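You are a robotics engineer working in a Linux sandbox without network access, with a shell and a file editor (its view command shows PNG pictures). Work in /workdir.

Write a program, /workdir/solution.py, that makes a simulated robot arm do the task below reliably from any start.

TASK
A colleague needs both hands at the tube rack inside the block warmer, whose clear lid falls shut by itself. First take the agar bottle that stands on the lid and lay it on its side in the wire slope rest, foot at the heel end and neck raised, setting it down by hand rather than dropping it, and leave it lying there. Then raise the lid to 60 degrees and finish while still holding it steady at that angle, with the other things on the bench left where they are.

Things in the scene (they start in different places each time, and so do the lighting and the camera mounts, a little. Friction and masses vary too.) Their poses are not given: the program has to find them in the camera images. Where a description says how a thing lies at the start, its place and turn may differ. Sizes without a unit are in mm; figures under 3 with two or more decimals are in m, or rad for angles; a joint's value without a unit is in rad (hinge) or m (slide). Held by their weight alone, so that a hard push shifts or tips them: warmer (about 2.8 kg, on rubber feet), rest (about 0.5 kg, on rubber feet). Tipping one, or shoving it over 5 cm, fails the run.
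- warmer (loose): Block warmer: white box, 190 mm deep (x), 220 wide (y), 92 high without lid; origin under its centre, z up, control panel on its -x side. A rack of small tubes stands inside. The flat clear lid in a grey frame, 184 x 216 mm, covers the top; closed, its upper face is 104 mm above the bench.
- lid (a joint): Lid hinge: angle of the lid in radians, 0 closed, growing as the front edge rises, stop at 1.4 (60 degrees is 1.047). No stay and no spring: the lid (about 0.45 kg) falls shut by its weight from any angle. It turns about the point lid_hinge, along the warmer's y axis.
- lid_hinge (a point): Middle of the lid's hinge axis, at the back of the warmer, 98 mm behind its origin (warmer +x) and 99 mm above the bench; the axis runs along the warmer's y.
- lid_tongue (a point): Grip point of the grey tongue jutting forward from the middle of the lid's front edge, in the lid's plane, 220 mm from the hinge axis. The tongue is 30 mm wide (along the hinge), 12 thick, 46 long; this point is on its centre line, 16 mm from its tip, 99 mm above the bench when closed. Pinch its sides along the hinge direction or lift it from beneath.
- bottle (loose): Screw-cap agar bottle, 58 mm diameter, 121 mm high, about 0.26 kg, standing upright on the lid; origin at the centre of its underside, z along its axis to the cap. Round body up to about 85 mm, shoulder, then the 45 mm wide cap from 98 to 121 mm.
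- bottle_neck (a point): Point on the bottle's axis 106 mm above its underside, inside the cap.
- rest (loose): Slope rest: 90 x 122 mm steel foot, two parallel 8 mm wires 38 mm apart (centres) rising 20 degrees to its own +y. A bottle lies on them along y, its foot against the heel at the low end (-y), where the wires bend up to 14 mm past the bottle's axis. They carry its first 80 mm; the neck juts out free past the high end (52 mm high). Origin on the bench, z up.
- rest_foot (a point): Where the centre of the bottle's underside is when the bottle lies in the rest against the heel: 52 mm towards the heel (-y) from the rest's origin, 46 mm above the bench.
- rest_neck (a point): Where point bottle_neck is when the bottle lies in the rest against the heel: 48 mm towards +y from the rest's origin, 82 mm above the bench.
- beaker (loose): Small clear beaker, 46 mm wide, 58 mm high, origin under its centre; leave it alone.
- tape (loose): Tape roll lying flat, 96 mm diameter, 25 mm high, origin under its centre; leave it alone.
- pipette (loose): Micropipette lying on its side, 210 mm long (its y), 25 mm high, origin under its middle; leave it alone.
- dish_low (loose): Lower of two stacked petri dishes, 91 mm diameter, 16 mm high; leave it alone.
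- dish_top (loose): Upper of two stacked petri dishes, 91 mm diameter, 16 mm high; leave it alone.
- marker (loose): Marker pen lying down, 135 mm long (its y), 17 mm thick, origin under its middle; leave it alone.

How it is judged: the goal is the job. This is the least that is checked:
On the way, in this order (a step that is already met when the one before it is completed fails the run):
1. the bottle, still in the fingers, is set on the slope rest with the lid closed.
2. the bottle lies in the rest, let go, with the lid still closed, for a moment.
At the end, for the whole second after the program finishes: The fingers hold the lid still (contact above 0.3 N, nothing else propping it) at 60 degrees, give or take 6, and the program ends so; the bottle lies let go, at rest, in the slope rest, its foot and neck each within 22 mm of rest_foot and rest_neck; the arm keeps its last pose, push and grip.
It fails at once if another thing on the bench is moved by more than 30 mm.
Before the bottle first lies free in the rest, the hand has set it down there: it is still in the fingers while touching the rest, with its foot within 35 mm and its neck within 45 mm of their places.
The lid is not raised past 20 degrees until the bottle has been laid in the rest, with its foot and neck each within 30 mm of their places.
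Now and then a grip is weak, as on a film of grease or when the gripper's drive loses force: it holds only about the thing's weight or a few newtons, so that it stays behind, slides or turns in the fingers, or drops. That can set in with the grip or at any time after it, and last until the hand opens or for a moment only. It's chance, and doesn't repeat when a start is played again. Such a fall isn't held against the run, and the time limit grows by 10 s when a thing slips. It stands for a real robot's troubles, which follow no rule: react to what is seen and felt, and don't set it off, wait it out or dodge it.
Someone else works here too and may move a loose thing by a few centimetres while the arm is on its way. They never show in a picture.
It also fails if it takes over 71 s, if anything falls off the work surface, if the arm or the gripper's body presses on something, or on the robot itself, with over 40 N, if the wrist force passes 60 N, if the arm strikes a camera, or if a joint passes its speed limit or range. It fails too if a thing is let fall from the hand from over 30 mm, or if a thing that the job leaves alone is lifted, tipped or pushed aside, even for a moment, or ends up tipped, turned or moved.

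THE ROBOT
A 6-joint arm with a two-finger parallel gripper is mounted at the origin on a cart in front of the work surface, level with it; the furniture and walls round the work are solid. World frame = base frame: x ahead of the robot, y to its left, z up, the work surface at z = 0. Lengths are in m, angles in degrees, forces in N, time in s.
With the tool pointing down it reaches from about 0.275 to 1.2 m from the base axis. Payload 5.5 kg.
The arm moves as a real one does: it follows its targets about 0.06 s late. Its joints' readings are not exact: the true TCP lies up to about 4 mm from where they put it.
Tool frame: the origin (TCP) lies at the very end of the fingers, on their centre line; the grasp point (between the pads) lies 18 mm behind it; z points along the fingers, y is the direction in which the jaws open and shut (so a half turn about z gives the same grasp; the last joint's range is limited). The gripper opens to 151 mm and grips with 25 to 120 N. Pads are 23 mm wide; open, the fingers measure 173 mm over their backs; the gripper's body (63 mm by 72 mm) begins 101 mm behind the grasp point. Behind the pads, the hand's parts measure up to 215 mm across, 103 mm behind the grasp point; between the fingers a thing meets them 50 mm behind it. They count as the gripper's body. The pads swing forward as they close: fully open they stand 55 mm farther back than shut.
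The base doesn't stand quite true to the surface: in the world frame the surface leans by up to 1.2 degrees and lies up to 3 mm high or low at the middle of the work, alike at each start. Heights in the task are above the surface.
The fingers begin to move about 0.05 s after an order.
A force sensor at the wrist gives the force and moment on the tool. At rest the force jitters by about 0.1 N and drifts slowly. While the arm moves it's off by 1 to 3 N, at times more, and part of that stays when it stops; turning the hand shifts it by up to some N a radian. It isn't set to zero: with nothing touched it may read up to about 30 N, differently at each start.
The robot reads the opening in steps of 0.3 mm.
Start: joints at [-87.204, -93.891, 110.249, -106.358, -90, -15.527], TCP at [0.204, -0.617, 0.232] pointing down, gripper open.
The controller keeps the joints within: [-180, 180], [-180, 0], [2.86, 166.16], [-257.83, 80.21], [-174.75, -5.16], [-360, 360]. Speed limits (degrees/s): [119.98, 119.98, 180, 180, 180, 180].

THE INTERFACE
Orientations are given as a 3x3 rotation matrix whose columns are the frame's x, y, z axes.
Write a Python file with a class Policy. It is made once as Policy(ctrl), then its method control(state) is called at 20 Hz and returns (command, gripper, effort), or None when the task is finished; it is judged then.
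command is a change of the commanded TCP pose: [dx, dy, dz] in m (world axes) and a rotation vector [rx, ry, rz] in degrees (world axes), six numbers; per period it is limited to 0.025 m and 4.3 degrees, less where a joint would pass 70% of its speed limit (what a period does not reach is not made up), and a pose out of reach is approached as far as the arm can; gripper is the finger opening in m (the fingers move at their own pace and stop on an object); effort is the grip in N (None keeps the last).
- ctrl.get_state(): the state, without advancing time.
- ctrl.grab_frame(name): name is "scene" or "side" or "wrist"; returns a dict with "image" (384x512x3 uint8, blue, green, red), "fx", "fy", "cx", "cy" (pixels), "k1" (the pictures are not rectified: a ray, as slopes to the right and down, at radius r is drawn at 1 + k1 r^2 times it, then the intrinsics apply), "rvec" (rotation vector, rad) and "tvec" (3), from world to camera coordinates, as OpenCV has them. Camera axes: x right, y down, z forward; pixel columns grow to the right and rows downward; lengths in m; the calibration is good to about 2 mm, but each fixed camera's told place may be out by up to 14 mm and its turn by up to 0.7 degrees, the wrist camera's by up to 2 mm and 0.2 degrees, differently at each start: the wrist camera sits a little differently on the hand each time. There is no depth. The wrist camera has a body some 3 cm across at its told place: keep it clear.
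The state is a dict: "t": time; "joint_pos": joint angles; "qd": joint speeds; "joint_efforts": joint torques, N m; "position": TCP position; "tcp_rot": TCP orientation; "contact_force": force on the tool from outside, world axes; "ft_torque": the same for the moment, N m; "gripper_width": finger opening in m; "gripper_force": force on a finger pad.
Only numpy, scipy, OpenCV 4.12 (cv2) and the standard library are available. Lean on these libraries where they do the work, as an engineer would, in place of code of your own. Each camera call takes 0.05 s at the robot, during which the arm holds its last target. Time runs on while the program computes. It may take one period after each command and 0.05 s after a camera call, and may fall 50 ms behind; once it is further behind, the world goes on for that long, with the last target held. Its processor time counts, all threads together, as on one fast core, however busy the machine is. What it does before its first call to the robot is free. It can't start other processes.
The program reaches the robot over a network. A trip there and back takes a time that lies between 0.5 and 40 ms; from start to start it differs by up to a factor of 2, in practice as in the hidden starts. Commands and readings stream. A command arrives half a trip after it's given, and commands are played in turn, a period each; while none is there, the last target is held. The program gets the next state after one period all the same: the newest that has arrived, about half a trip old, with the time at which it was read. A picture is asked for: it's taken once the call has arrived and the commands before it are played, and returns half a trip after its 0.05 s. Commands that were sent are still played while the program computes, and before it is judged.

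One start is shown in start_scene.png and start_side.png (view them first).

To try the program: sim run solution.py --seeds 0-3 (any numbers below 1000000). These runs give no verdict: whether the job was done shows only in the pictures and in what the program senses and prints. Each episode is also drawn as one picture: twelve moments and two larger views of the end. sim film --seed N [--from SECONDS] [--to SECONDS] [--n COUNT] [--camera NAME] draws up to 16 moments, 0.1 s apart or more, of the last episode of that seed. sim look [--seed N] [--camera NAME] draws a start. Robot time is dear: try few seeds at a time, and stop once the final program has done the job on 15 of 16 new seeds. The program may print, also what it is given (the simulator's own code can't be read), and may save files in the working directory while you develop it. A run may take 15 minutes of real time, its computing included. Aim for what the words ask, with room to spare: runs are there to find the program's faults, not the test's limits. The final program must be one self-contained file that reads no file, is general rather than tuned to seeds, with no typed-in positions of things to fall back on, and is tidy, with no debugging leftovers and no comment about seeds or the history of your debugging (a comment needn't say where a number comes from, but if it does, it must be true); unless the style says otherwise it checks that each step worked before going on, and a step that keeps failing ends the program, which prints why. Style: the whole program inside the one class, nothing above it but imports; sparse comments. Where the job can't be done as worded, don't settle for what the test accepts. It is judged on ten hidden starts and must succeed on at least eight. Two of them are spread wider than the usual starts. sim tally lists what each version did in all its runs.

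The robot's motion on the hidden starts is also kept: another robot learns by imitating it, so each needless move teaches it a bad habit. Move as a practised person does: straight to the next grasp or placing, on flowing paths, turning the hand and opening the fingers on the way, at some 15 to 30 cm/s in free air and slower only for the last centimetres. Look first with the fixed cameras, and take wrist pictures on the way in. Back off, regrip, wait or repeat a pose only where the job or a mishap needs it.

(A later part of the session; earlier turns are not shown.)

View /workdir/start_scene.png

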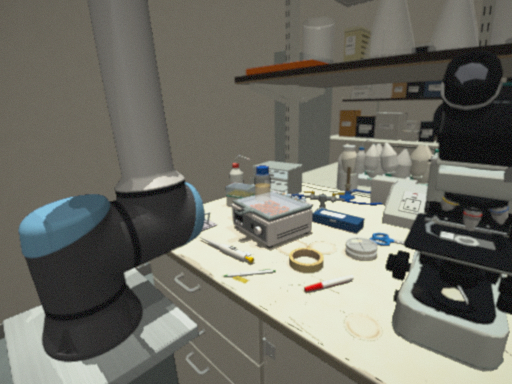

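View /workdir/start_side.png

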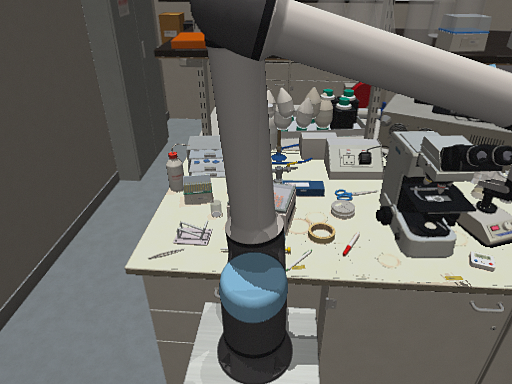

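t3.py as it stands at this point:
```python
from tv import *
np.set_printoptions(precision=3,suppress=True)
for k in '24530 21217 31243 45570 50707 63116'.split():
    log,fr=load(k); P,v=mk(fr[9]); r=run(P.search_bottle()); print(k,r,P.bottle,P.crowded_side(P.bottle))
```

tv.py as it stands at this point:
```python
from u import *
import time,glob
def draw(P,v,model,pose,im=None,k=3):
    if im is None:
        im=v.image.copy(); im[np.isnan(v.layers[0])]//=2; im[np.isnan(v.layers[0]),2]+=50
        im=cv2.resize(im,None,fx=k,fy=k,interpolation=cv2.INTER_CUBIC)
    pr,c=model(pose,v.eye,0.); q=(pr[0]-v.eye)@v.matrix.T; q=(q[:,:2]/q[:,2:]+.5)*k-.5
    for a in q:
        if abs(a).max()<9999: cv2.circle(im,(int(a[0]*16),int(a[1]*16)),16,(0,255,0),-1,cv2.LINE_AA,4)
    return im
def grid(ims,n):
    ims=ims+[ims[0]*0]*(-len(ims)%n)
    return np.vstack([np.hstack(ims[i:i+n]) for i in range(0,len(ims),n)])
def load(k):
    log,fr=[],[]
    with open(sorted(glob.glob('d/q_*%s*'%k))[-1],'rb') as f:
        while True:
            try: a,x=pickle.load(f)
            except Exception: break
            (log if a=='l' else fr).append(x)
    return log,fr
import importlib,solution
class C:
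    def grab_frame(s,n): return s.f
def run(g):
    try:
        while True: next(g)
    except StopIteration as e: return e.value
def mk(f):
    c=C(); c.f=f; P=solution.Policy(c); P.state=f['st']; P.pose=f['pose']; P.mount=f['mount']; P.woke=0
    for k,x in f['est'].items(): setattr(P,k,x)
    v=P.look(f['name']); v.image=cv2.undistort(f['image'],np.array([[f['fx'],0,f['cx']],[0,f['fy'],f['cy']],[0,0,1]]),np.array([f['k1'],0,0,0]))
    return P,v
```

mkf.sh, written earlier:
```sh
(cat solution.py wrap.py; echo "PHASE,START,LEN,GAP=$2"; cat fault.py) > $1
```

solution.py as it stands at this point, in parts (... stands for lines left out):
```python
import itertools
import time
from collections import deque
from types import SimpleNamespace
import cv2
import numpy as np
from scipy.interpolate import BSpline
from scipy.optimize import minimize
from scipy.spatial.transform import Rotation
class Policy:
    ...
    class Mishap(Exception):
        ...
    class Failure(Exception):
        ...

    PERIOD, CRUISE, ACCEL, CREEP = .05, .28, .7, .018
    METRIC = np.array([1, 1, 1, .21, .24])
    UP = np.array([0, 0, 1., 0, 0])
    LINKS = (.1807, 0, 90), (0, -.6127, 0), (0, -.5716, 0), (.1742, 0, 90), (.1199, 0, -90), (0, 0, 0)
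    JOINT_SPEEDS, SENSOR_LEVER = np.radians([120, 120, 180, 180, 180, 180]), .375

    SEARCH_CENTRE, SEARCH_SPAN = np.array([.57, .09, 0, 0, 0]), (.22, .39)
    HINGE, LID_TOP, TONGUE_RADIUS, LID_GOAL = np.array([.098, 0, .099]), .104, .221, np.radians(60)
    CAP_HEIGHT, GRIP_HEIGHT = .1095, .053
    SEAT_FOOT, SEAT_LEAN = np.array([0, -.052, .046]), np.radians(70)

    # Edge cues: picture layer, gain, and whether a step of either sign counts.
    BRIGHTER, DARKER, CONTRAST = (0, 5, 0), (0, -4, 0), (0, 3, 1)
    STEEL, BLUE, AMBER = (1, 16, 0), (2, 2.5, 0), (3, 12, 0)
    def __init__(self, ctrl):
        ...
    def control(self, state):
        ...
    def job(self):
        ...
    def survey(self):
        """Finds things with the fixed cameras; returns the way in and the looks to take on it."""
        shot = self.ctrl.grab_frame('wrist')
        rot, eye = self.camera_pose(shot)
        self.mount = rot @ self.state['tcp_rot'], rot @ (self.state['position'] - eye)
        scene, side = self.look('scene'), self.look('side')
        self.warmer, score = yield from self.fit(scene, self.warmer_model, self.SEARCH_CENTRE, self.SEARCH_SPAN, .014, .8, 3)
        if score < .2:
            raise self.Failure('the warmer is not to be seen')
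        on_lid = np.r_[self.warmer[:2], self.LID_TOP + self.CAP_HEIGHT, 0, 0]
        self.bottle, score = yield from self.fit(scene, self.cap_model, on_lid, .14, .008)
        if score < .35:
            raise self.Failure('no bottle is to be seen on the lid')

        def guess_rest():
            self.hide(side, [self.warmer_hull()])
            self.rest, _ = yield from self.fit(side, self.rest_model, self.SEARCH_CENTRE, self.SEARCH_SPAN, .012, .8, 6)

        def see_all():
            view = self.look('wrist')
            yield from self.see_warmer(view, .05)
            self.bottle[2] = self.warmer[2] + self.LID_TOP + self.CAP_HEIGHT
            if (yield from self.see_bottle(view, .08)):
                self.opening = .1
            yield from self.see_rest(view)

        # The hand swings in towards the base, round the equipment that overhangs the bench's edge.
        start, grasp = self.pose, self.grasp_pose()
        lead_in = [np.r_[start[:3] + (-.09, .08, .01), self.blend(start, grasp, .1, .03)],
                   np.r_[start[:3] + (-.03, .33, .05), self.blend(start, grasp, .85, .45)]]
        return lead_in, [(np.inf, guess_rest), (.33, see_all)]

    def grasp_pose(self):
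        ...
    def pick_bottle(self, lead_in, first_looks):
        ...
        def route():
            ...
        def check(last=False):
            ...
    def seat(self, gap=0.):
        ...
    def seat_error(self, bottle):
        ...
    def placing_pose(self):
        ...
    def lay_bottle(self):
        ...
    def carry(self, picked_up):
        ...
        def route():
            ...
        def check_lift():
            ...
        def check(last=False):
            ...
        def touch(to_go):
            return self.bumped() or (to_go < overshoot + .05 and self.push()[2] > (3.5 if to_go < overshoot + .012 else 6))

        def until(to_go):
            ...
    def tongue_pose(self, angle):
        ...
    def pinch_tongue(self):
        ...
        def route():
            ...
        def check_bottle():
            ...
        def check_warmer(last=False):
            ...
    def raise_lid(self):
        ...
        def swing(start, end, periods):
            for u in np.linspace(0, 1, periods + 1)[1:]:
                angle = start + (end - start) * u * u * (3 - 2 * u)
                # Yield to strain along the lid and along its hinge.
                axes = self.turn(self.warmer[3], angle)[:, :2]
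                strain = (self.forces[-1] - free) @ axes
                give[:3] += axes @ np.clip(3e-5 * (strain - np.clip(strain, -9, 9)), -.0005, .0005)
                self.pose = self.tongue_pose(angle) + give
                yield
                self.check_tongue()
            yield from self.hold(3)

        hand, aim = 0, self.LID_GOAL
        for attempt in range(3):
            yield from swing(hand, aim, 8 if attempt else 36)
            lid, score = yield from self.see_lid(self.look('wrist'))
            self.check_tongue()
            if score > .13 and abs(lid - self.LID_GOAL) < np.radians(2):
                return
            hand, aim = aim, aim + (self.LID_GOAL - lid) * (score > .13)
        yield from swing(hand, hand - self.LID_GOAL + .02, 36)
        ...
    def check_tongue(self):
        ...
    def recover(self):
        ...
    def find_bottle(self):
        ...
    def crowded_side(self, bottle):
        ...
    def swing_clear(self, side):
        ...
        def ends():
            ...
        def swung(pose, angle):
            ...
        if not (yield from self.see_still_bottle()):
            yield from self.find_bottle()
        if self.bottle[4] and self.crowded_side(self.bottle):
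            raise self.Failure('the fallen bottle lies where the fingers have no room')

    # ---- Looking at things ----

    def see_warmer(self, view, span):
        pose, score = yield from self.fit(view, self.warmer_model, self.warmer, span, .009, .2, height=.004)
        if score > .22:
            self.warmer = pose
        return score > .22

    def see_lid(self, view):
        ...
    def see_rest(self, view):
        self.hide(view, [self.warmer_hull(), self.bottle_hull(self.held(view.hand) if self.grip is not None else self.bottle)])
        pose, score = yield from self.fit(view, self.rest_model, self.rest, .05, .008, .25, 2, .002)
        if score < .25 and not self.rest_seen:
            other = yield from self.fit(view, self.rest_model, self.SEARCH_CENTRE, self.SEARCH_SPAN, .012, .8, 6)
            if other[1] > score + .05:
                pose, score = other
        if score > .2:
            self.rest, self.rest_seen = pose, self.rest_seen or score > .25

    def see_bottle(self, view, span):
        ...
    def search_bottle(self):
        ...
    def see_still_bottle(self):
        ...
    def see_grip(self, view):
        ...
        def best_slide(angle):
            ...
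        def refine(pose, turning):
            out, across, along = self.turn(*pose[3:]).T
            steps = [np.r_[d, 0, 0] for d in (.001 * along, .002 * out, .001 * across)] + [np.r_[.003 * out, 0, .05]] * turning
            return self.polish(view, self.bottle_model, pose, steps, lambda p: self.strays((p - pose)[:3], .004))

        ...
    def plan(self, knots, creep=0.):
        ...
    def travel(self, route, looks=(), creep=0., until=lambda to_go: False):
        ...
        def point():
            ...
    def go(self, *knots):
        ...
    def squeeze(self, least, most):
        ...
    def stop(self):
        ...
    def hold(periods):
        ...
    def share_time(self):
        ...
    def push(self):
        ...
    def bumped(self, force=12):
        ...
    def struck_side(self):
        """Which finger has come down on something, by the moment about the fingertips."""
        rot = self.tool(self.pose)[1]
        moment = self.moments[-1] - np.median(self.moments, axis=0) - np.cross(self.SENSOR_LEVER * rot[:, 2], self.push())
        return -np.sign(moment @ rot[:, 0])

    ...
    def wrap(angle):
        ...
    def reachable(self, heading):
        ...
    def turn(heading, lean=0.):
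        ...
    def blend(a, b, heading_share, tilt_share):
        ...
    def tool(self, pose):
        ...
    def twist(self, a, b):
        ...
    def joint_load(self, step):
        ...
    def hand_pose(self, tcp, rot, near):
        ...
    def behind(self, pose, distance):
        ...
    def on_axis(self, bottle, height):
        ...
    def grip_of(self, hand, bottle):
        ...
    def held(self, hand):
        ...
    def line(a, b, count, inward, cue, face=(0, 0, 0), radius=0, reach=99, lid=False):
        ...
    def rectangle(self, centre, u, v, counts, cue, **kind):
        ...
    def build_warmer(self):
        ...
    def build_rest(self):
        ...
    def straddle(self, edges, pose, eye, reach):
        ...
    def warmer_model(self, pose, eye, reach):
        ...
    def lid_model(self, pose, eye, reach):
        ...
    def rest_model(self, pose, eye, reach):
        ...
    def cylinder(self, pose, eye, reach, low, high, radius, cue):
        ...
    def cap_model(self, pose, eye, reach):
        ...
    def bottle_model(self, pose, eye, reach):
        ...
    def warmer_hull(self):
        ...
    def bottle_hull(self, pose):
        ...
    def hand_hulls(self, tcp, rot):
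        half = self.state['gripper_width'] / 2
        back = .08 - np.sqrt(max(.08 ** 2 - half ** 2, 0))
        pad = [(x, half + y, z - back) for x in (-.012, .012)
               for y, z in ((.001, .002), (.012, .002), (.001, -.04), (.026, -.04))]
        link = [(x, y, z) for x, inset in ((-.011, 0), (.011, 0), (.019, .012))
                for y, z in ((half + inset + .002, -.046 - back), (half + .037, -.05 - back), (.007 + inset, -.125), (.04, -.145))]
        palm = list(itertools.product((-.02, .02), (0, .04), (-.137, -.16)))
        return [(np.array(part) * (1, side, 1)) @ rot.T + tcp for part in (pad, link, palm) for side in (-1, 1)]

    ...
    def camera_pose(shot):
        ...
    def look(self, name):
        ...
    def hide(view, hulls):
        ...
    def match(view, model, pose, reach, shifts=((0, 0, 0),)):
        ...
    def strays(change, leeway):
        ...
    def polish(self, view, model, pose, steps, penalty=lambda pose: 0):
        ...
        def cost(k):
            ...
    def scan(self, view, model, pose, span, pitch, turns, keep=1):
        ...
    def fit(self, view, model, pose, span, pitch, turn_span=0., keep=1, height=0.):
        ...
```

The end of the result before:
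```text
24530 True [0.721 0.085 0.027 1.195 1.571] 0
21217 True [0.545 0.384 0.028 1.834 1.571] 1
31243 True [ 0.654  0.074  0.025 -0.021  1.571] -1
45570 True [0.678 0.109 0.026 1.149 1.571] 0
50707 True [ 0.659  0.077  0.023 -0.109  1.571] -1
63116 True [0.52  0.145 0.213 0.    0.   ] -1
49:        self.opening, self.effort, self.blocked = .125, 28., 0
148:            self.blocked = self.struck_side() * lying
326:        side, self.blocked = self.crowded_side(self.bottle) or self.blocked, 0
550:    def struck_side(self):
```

```bash
cd /workdir && sh mkf.sh f1.py "'bottle',18,6,.008"; sh mkf.sh f2.py "'bottle',22,8,.0017"; sh mkf.sh f3.py "'bottle',12,6,.008"
F='^seed.*s|peaks|d/q_|touch|seat err|lid |s: |Stopped|slow|FAULT|Error|line '
sim run f1.py --seeds 15 | grep -E "$F"; sim run f2.py --seeds 17 | grep -E "$F"; sim run f3.py --seeds 18 | grep -E "$F"
```

```text
seed 15: ran (35.76 s)
  peaks (forces smoothed over 0.04 s; joint_speed as a share of its limit): {'wrist_N': 15.59, 'joint_speed': 0.43}
    d/q_21433_54049.pkl
    6.12 FAULT
    6.7 s: the bottle slipped out of the fingers
    9.60    -> [0.5454 0.3834 0.0282 1.8343 1.5708] seat err 0.0858
    11.67    -> [0.5427 0.3814 0.0274 1.8446 1.5708] seat err 0.0849
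    20.77    -> [0.5502 0.3846 0.027  2.1854 1.5708] seat err 0.1066
    21.18    -> [0.5528 0.3852 0.0264 2.1968 1.5708] seat err 0.1101
    22.35    -> [0.5536 0.3872 0.0256 2.1702 1.5708] seat err 0.1087
    22.81    -> [0.5534 0.387  0.0259 2.1781 1.5708] seat err 0.1092
    28.44 touch True [0.     0.0003 0.0027]
    29.27    -> [0.4791 0.3857 0.0831 1.8418 1.2217] seat err 0.0017
    34.45 lid 60.2 0.32 w 0.028952 f 29.7
    slow [(0.0, 127), (9.4, 76), (11.7, 80), (22.8, 78)]
seed 15 drawn, picture: /workdir/pics/film_57_15.png
seed 17: ran (27.14 s)
  peaks (forces smoothed over 0.04 s; joint_speed as a share of its limit): {'wrist_N': 15.27, 'joint_speed': 0.46}
    d/q_21597_1.pkl
    6.01 FAULT
    6.7 s: the bottle slipped out of the fingers
    9.49    -> [ 0.6609  0.156   0.0246 -0.2402  1.5708] seat err 0.2442
    9.91    -> [ 0.6634  0.1528  0.0237 -0.2431  1.5708] seat err 0.2477
    10.32    -> [ 0.661   0.155   0.0227 -0.2422  1.5708] seat err 0.2450
    10.73    -> [ 0.6614  0.1556  0.0218 -0.2377  1.5708] seat err 0.2455
    12.64    -> [ 0.6621  0.1538  0.0227 -0.2391  1.5708] seat err 0.2464
    13.21    -> [ 0.6627  0.154   0.0239 -0.2418  1.5708] seat err 0.2466
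    20.08 touch True [ 0.0003  0.0001 -0.002 ]
    20.90    -> [0.4382 0.2405 0.0835 1.6458 1.2217] seat err 0.0031
    25.83 lid 60.2 0.30 w 0.028952 f 29.6
    slow [(0.0, 127), (8.9, 103), (9.3, 82), (17.9, 81)]
seed 17 drawn, picture: /workdir/pics/film_58_17.png
seed 18: ran (21.82 s)
  peaks (forces smoothed over 0.04 s; joint_speed as a share of its limit): {'wrist_N': 14.88, 'joint_speed': 0.53}; upsets: ['rest was moved 35 mm at 6.2 s']
    d/q_21702_37280.pkl
    5.66 FAULT
    6.3 s: the bottle slipped out of the fingers
    14.67 touch True [ 0.0002 -0.0001 -0.0056]
    15.53    -> [0.5694 0.3896 0.0847 1.1633 1.2217] seat err 0.0031
    20.52 lid 60.0 0.36 w 0.028623 f 29.4
    slow [(0.0, 132), (3.2, 81), (8.9, 80)]
seed 18 drawn, picture: /workdir/pics/film_59_18.png
```

View /workdir/pics/film_57_15.png

```bash
cd /workdir && sim tally | tail -5; awk 'length>120{print FILENAME": "FNR": "length}' solution.py
```

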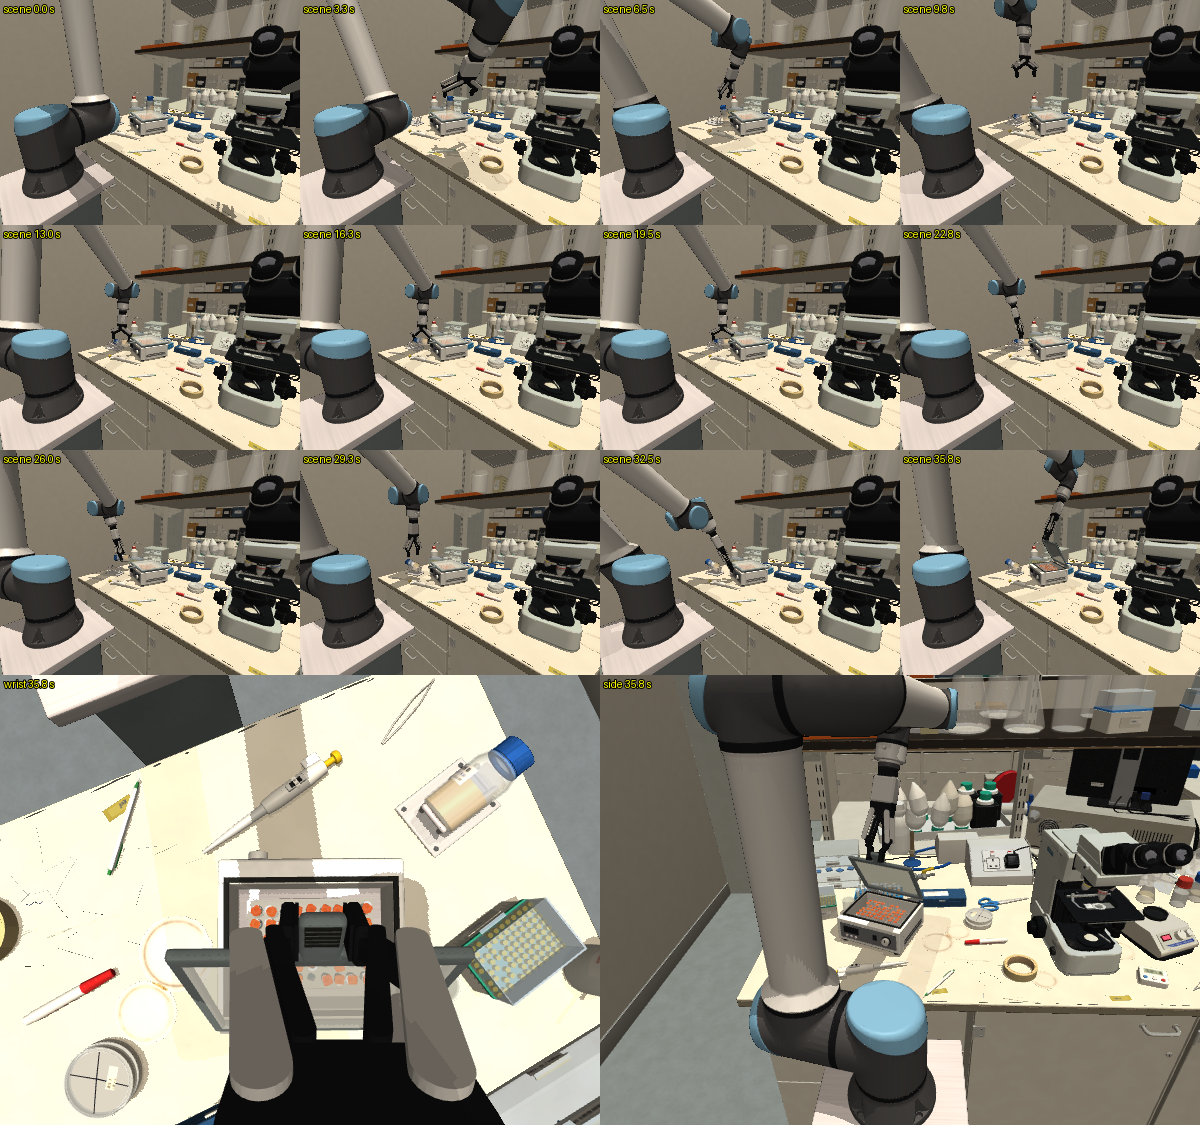

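```text
version 19, dev.py: 8 runs, on seeds 20-27; peak wrist force 16 N, highest fall 0 mm, largest shift of a thing to be left alone 0 mm
version 20, f1.py: 1 runs, on seeds 15; peak wrist force 16 N, highest fall 57 mm, largest shift of a thing to be left alone 0 mm
version 21, f2.py: 1 runs, on seeds 17; peak wrist force 15 N, highest fall 90 mm, largest shift of a thing to be left alone 0 mm
version 22, f3.py: 1 runs, on seeds 18; peak wrist force 15 N, highest fall 31 mm, largest shift of a thing to be left alone 0 mm
The program as it stands hasn't run.
solution.py: 95: 125
solution.py: 227: 123
solution.py: 399: 127
solution.py: 455: 127
solution.py: 553: 122
solution.py: 714: 131
```

```bash
cd /workdir && cat > e2.py <<'E'
exec(open('ed.py').read())
rep("""        self.warmer, score = yield from self.fit(scene, self.warmer_model, self.SEARCH_CENTRE, self.SEARCH_SPAN, .014, .8, 3)
""","""        self.warmer, score = yield from self.search(scene, self.warmer_model, .014, 3)
""")
rep("self.fit(side, self.rest_model, self.SEARCH_CENTRE, self.SEARCH_SPAN, .012, .8, 6)","self.search(side, self.rest_model, .012, 6)")
rep("self.fit(view, self.rest_model, self.SEARCH_CENTRE, self.SEARCH_SPAN, .012, .8, 6)","self.search(view, self.rest_model, .012, 6)")
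rep("    SEARCH_CENTRE, SEARCH_SPAN = np.array([.57, .09, 0, 0, 0]), (.22, .39)\n","    BENCH_MIDDLE, BENCH_SPAN = np.array([.57, .09, 0, 0, 0]), (.22, .39)\n")
rep("    def see_warmer(self",'''    def search(self, view, model, pitch, keep):
        return self.fit(view, model, self.BENCH_MIDDLE, self.BENCH_SPAN, pitch, .8, keep)

    def see_warmer(self''')
rep("""            return self.bumped() or (to_go < overshoot + .05 and self.push()[2] > (3.5 if to_go < overshoot + .012 else 6))
""","""            gap = to_go - overshoot
            return self.bumped() or (gap < .05 and self.push()[2] > (3.5 if gap < .012 else 6))
""")
rep("""        self.hide(view, [self.warmer_hull(), self.bottle_hull(self.held(view.hand) if self.grip is not None else self.bottle)])
""","""        bottle = self.bottle if self.grip is None else self.held(view.hand)
        self.hide(view, [self.warmer_hull(), self.bottle_hull(bottle)])
""")
rep("""            steps = [np.r_[d, 0, 0] for d in (.001 * along, .002 * out, .001 * across)] + [np.r_[.003 * out, 0, .05]] * turning
""","""            steps = [np.r_[d, 0, 0] for d in (.001 * along, .002 * out, .001 * across)]
            steps += [np.r_[.003 * out, 0, .05]] * turning
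""")
rep("""        moment = self.moments[-1] - np.median(self.moments, axis=0) - np.cross(self.SENSOR_LEVER * rot[:, 2], self.push())
        return -np.sign(moment @ rot[:, 0])""","""        moment = self.moments[-1] - np.median(self.moments, axis=0)
        return np.sign((np.cross(self.SENSOR_LEVER * rot[:, 2], self.push()) - moment) @ rot[:, 0])""")
rep("""                for y, z in ((half + inset + .002, -.046 - back), (half + .037, -.05 - back), (.007 + inset, -.125), (.04, -.145))]""",
"""                for y, z in ((half + inset + .002, -.046 - back), (half + .037, -.05 - back),
                             (.007 + inset, -.125), (.04, -.145))]""")
rep("""np.radians(2):
                return
""","""np.radians(2):
                print(f'Done: the bottle is in the rest and the lid is held at {np.degrees(lid):.1f} degrees')
                return
""")
done()
E
python3 e2.py; grep -n SEARCH_ solution.py; awk 'length>120{print FNR": "length}' solution.py; python3 t3.py; python3 -m pyflakes solution.py 2>&1 | head
cat > t4.py <<'E'
from tv import *
np.set_printoptions(precision=3,suppress=True)
W=[];R=[]
for fn in sorted(glob.glob('d/q_*')):
    try: log,fr=load(fn[4:-4]); e=fr[-1]['est']; W.append(e['warmer']); R.append(e['rest'])
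    except Exception: pass
for A in (W,R):
    A=np.array([a for a in A if a.shape==(5,)]); print(len(A),A.min(0),A.max(0))
E
python3 t4.py
```

```text
24530 True [0.721 0.085 0.027 1.195 1.571] 0
21217 True [0.545 0.384 0.028 1.834 1.571] 1
31243 True [ 0.654  0.074  0.025 -0.021  1.571] -1
45570 True [0.678 0.109 0.026 1.149 1.571] 0
50707 True [ 0.659  0.077  0.023 -0.109  1.571] -1
63116 True [0.52  0.145 0.213 0.    0.   ] -1
31 [ 0.535 -0.15  -0.002 -0.396  0.   ] [0.609 0.108 0.006 0.471 0.   ]
31 [ 0.431  0.139 -0.001 -0.511  0.   ] [0.567 0.376 0.002 0.445 0.   ]
```

```bash
cd /workdir && sim run solution.py --seeds 100-107 | tee o2.txt
```

```text
seed 100: ran (15.25 s)
  peaks (forces smoothed over 0.04 s; joint_speed as a share of its limit): {'wrist_N': 12.74, 'joint_speed': 0.5}
  printed:
    Done: the bottle is in the rest and the lid is held at 60.3 degrees
seed 101: ran (15.84 s)
  peaks (forces smoothed over 0.04 s; joint_speed as a share of its limit): {'wrist_N': 10.75, 'joint_speed': 0.45}
  printed:
    Done: the bottle is in the rest and the lid is held at 59.7 degrees
seed 102: ran (15.24 s)
  peaks (forces smoothed over 0.04 s; joint_speed as a share of its limit): {'wrist_N': 15.71, 'joint_speed': 0.49}; upsets: ['rest was moved 26 mm at 5.9 s']
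  printed:
    Done: the bottle is in the rest and the lid is held at 59.8 degrees
seed 103: ran (15.47 s)
  peaks (forces smoothed over 0.04 s; joint_speed as a share of its limit): {'wrist_N': 12.87, 'joint_speed': 0.45}; upsets: ['rest was moved 18 mm at 5.7 s']
  printed:
    Done: the bottle is in the rest and the lid is held at 59.7 degrees
seed 104: ran (16.21 s)
  peaks (forces smoothed over 0.04 s; joint_speed as a share of its limit): {'wrist_N': 16.47, 'joint_speed': 0.4}
  printed:
    Done: the bottle is in the rest and the lid is held at 59.8 degrees
seed 105: ran (16.36 s)
  peaks (forces smoothed over 0.04 s; joint_speed as a share of its limit): {'wrist_N': 18.21, 'joint_speed': 0.5}; upsets: ['rest was moved 29 mm at 6.4 s']
  printed:
    Done: the bottle is in the rest and the lid is held at 60.2 degrees
seed 106: ran (16.99 s)
  peaks (forces smoothed over 0.04 s; joint_speed as a share of its limit): {'wrist_N': 13.52, 'joint_speed': 0.44}
  printed:
    Done: the bottle is in the rest and the lid is held at 59.5 degrees
seed 107: ran (15.95 s)
  peaks (forces smoothed over 0.04 s; joint_speed as a share of its limit): {'wrist_N': 14.64, 'joint_speed': 0.45}
  printed:
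    Done: the bottle is in the rest and the lid is held at 60.2 degrees
seed 100 drawn, picture: /workdir/pics/film_67_100.png
seed 101 drawn, picture: /workdir/pics/film_67_101.png
seed 102 drawn, picture: /workdir/pics/film_67_102.png
seed 103 drawn, picture: /workdir/pics/film_67_103.png
seed 104 drawn, picture: /workdir/pics/film_67_104.png
seed 105 drawn, picture: /workdir/pics/film_67_105.png
seed 106 drawn, picture: /workdir/pics/film_67_106.png
seed 107 drawn, picture: /workdir/pics/film_67_107.png
8 run
```

```bash
cd /workdir && python3 -c "
import cv2,numpy as np
I=[cv2.resize(cv2.imread(f'pics/film_67_{s}.png')[675:],None,fx=.8,fy=.8,interpolation=cv2.INTER_AREA) for s in range(100,108)]
cv2.imwrite('a.png',np.vstack([np.hstack(I[i:i+2]) for i in range(0,8,2)]))"; sim tally | tail -2
```

View /workdir/a.png

```text
version 22, f3.py: 1 runs, on seeds 18; peak wrist force 15 N, highest fall 31 mm, largest shift of a thing to be left alone 0 mm
version 23, solution.py as it stands: 8 runs, on seeds 100-107; peak wrist force 18 N, highest fall 0 mm, largest shift of a thing to be left alone 0 mm
```

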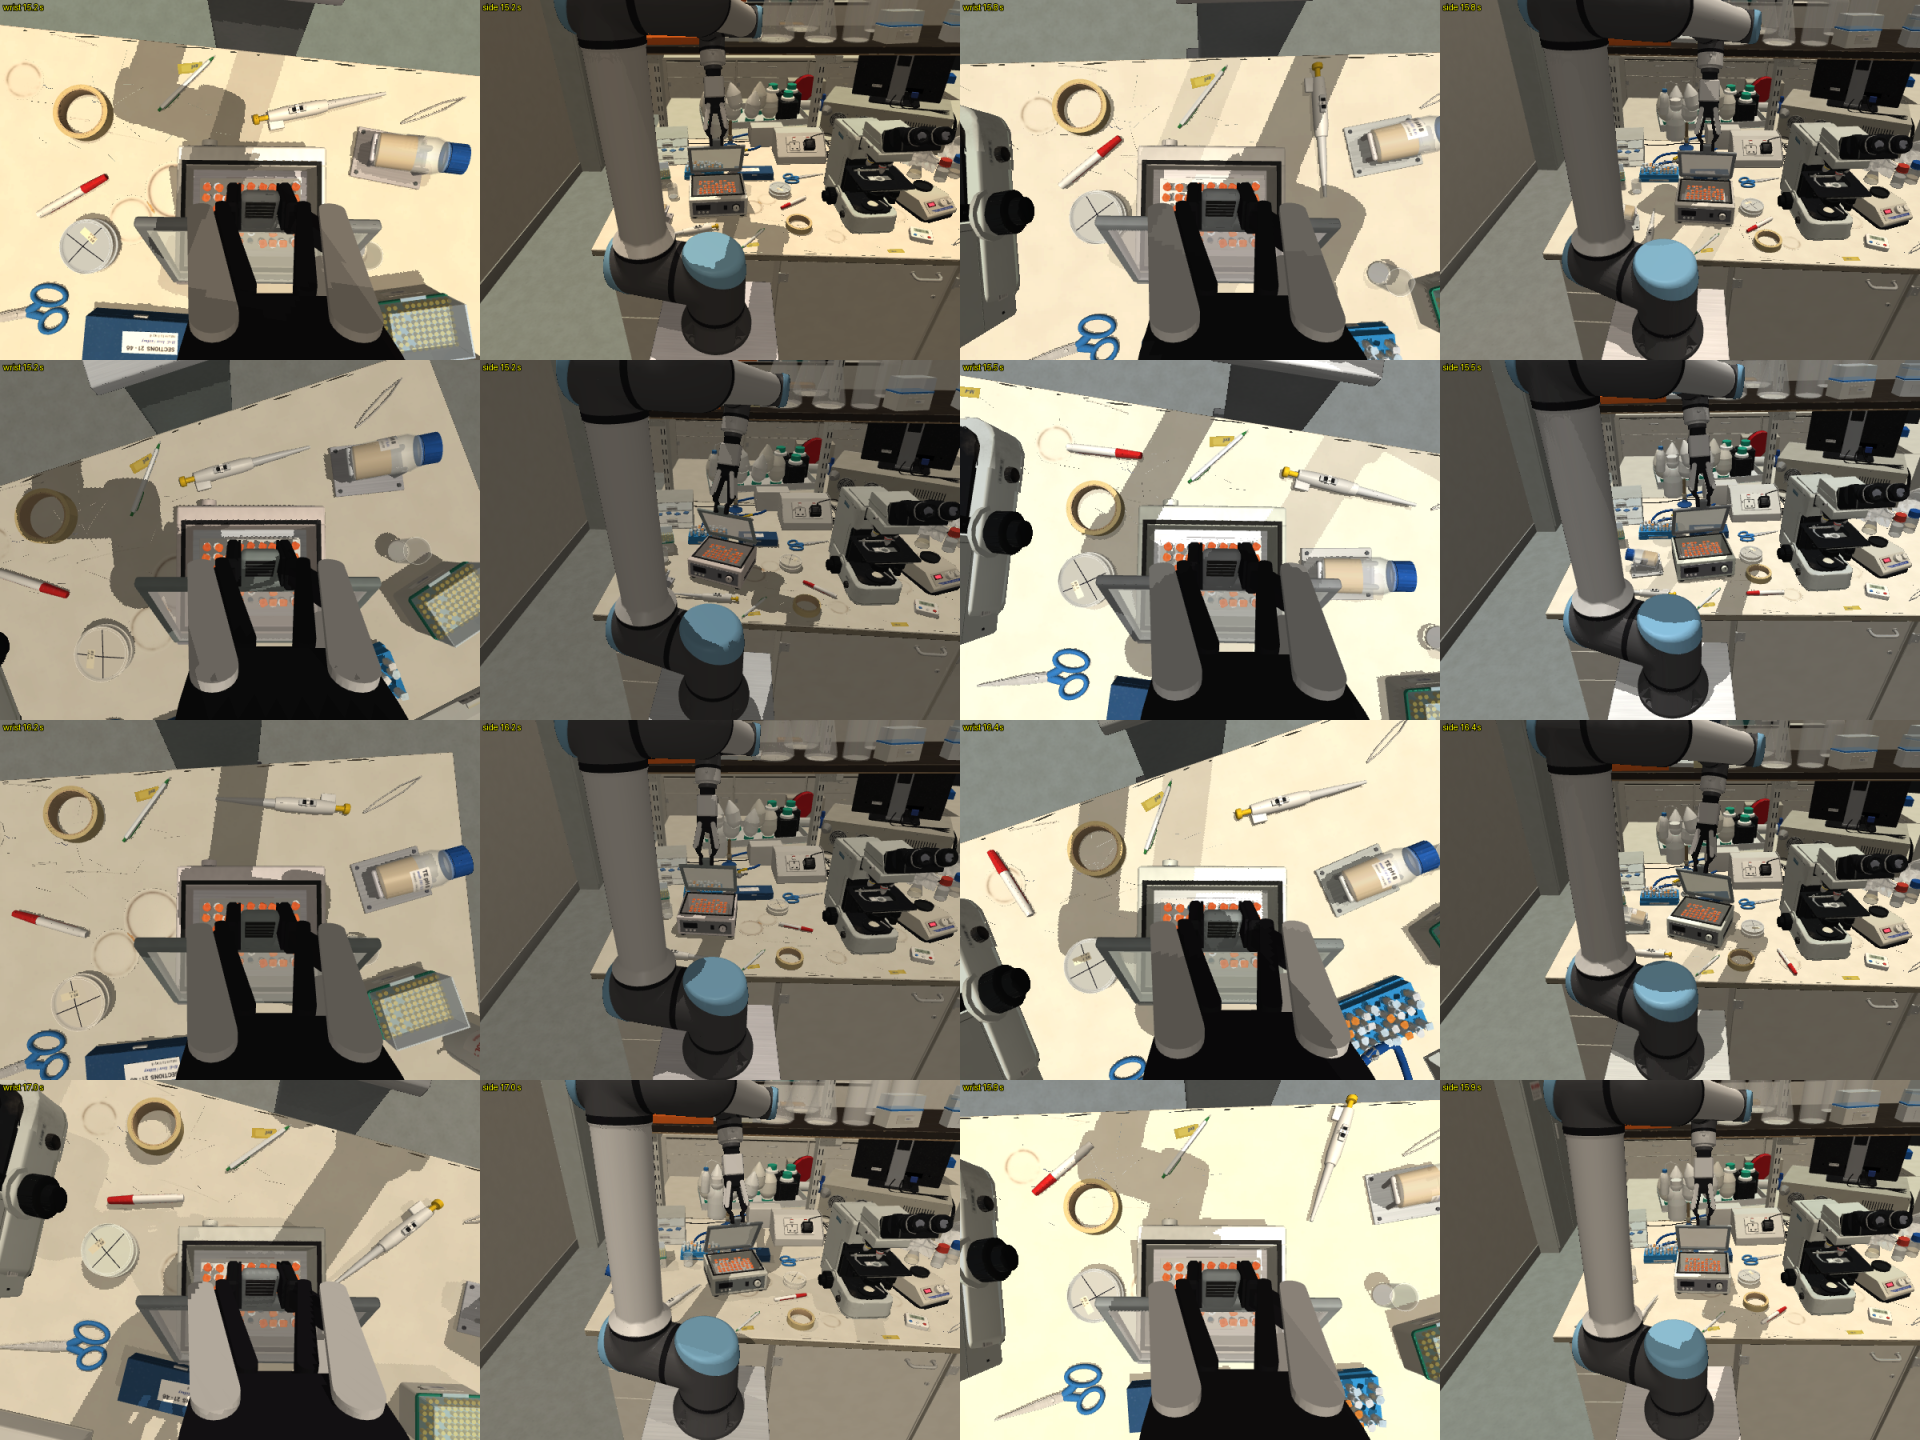

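```bash
cd /workdir && sim film --seed 106 --from 7 --to 17 --n 8 --camera wrist; sim run solution.py --seeds 108-115 | tee o3.txt; sim tally | tail -1
```

```text
picture: /workdir/pics/part_2_106.png
seed 108: ran (15.96 s)
  peaks (forces smoothed over 0.04 s; joint_speed as a share of its limit): {'wrist_N': 17.48, 'joint_speed': 0.46}; upsets: ['rest was moved 27 mm at 5.9 s']
  printed:
    Done: the bottle is in the rest and the lid is held at 60.1 degrees
seed 109: ran (15.65 s)
  peaks (forces smoothed over 0.04 s; joint_speed as a share of its limit): {'wrist_N': 20.04, 'joint_speed': 0.41}
  printed:
    Done: the bottle is in the rest and the lid is held at 60.0 degrees
seed 110: ran (15.56 s)
  peaks (forces smoothed over 0.04 s; joint_speed as a share of its limit): {'wrist_N': 12.39, 'joint_speed': 0.51}
  printed:
    Done: the bottle is in the rest and the lid is held at 59.7 degrees
seed 111: ran (15.91 s)
  peaks (forces smoothed over 0.04 s; joint_speed as a share of its limit): {'wrist_N': 12.12, 'joint_speed': 0.42}
  printed:
    Done: the bottle is in the rest and the lid is held at 60.1 degrees
seed 112: ran (15.51 s)
  peaks (forces smoothed over 0.04 s; joint_speed as a share of its limit): {'wrist_N': 14.24, 'joint_speed': 0.51}
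  printed:
    Done: the bottle is in the rest and the lid is held at 59.3 degrees
seed 113: ran (15.51 s)
  peaks (forces smoothed over 0.04 s; joint_speed as a share of its limit): {'wrist_N': 17.92, 'joint_speed': 0.46}
  printed:
    Done: the bottle is in the rest and the lid is held at 60.0 degrees
seed 114: ran (15.77 s)
  peaks (forces smoothed over 0.04 s; joint_speed as a share of its limit): {'wrist_N': 12.54, 'joint_speed': 0.51}
  printed:
    Done: the bottle is in the rest and the lid is held at 59.8 degrees
seed 115: ran (16.07 s)
  peaks (forces smoothed over 0.04 s; joint_speed as a share of its limit): {'wrist_N': 16.65, 'joint_speed': 0.47}
  printed:
    Done: the bottle is in the rest and the lid is held at 59.9 degrees
seed 108 drawn, picture: /workdir/pics/film_75_108.png
seed 109 drawn, picture: /workdir/pics/film_75_109.png
seed 110 drawn, picture: /workdir/pics/film_75_110.png
seed 111 drawn, picture: /workdir/pics/film_75_111.png
seed 112 drawn, picture: /workdir/pics/film_75_112.png
seed 113 drawn, picture: /workdir/pics/film_75_113.png
seed 114 drawn, picture: /workdir/pics/film_75_114.png
seed 115 drawn, picture: /workdir/pics/film_75_115.png
8 run
version 23, solution.py as it stands: 16 runs, on seeds 100-115; peak wrist force 20 N, highest fall 0 mm, largest shift of a thing to be left alone 0 mm
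```

```bash
cd /workdir && python3 -c "
import cv2,numpy as np
I=[cv2.resize(cv2.imread(f'pics/film_75_{s}.png')[675:],None,fx=.8,fy=.8,interpolation=cv2.INTER_AREA) for s in range(108,116)]
cv2.imwrite('a.png',np.vstack([np.hstack(I[i:i+2]) for i in range(0,8,2)]))"; grep -n '#' solution.py
```

View /workdir/a.png

View /workdir/pics/part_2_106.png

```text
38:    # Edge cues: picture layer, gain, and whether a step of either sign counts.
61:        # Stay inside the controller's limits, so that the commanded pose is always known.
68:    # ---- The job ----
115:        # The hand swings in towards the base, round the equipment that overhangs the bench's edge.
126:        # Come from the right as far as leaves the wrist over the clear part of the bench.
145:        # A fallen bottle may lie close to other things, so the way down to it is felt.
206:            # The hand tips over last, so that the camera sees the heel past the bottle's foot.
286:                # Yield to strain along the lid and along its hinge.
356:            # Open this wide, the pads stand 28 mm short of the grasp point.
385:    # ---- Looking at things ----
427:        # From above, a standing bottle shows only its cap, which alone is easier to match.
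477:    # ---- Moving ----
563:    # ---- Geometry ----
617:    # ---- Edge models ----
726:    # ---- Matching models to pictures ----
```

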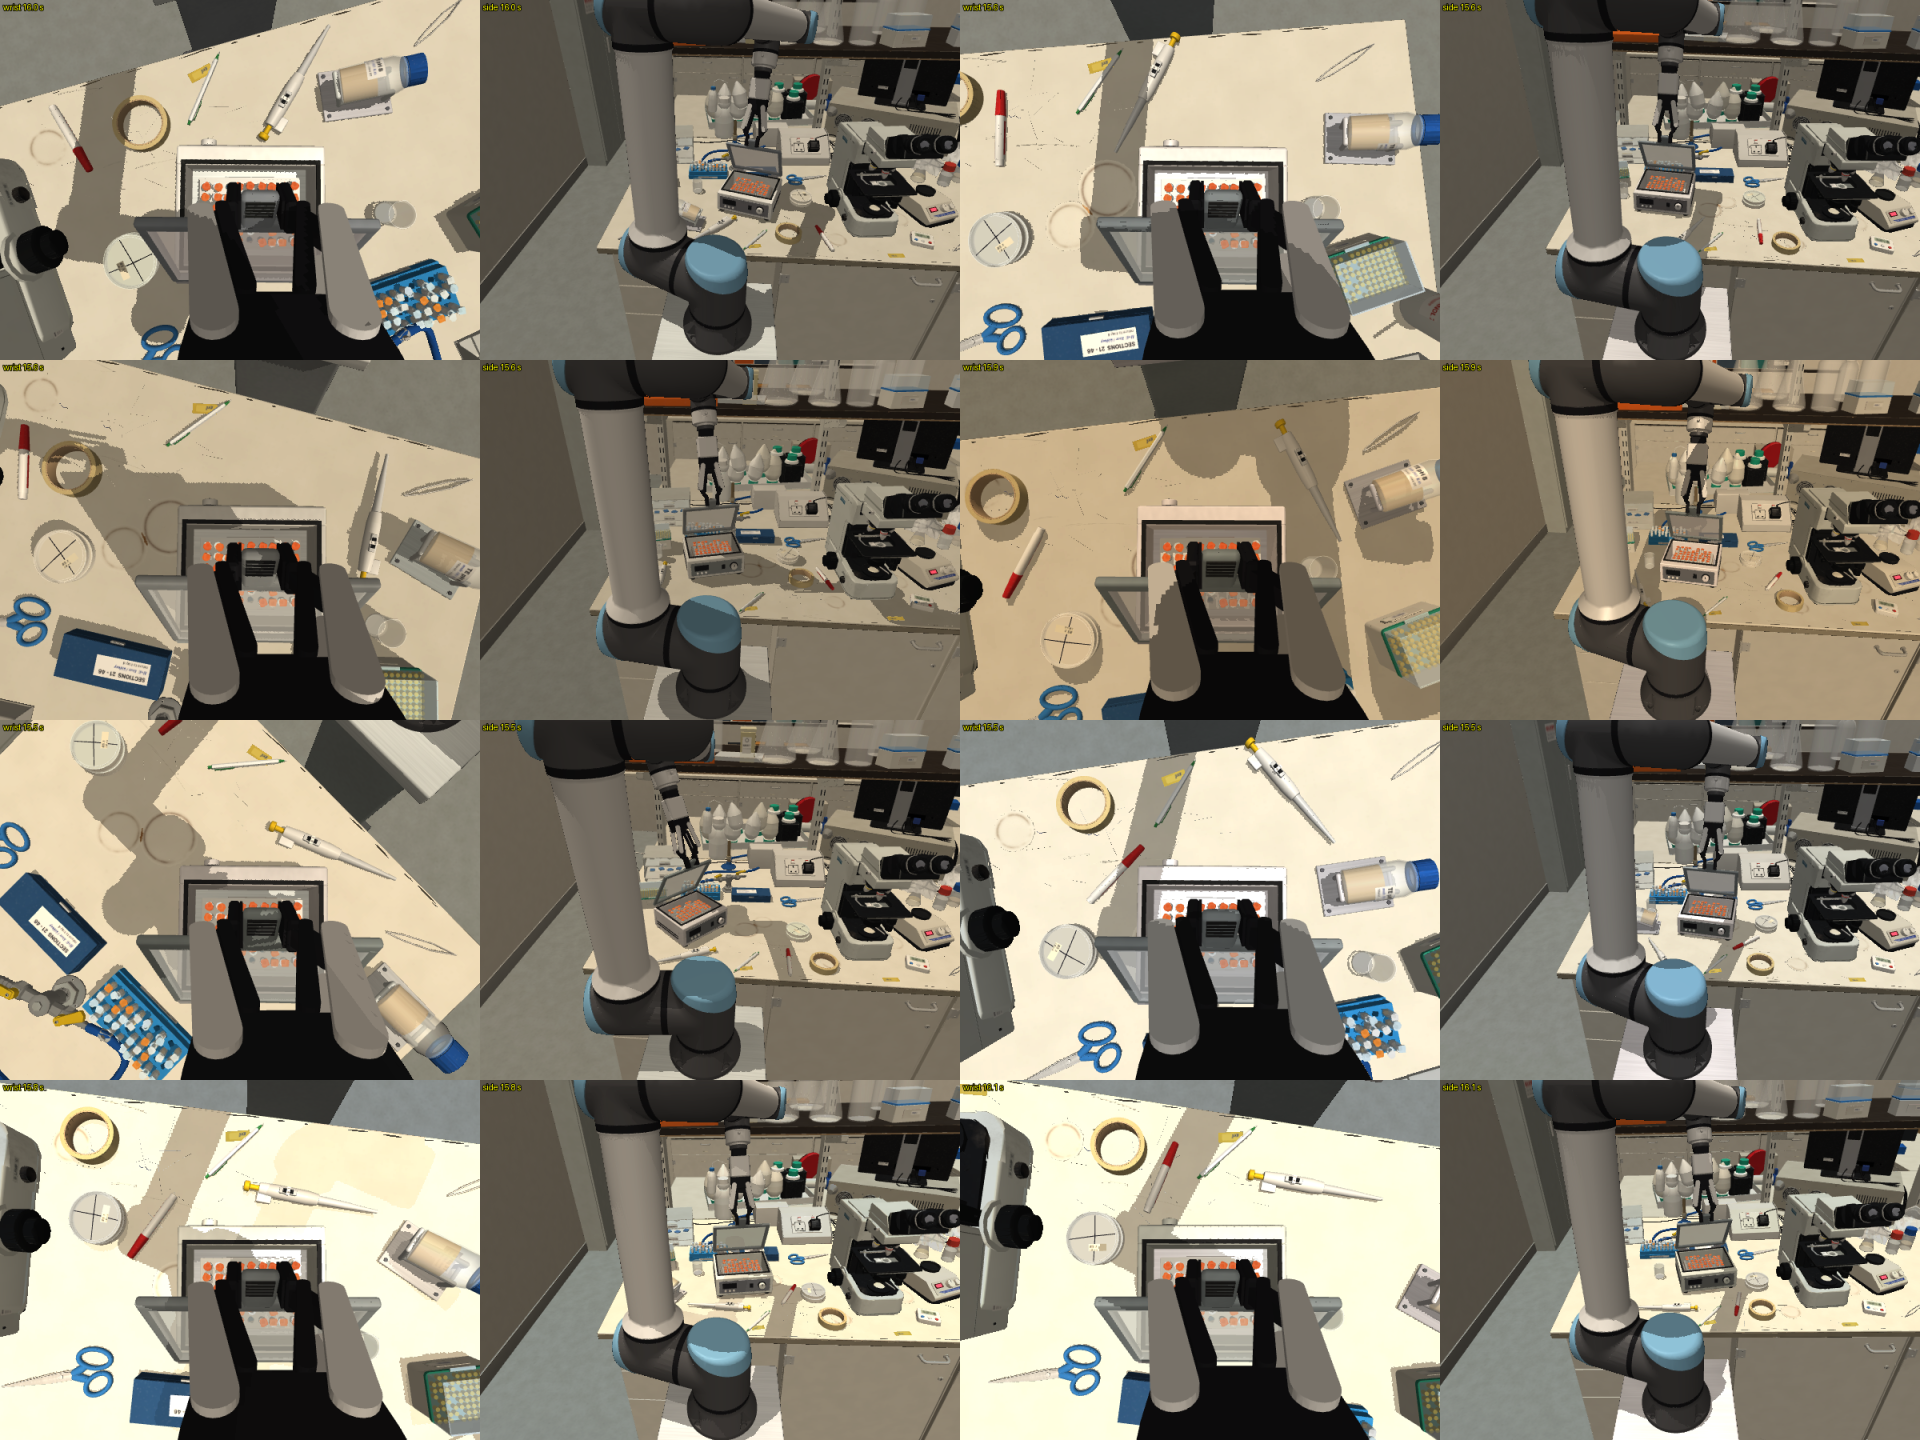

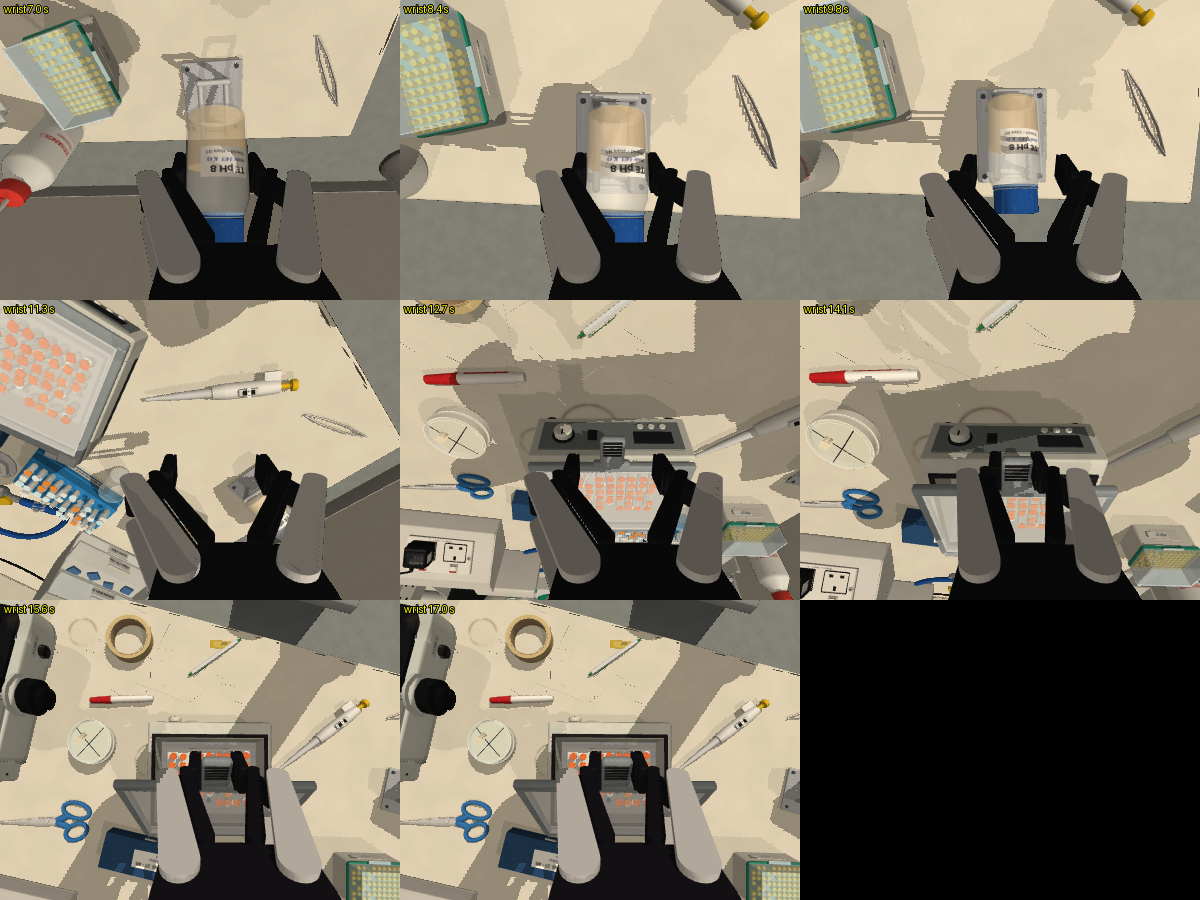

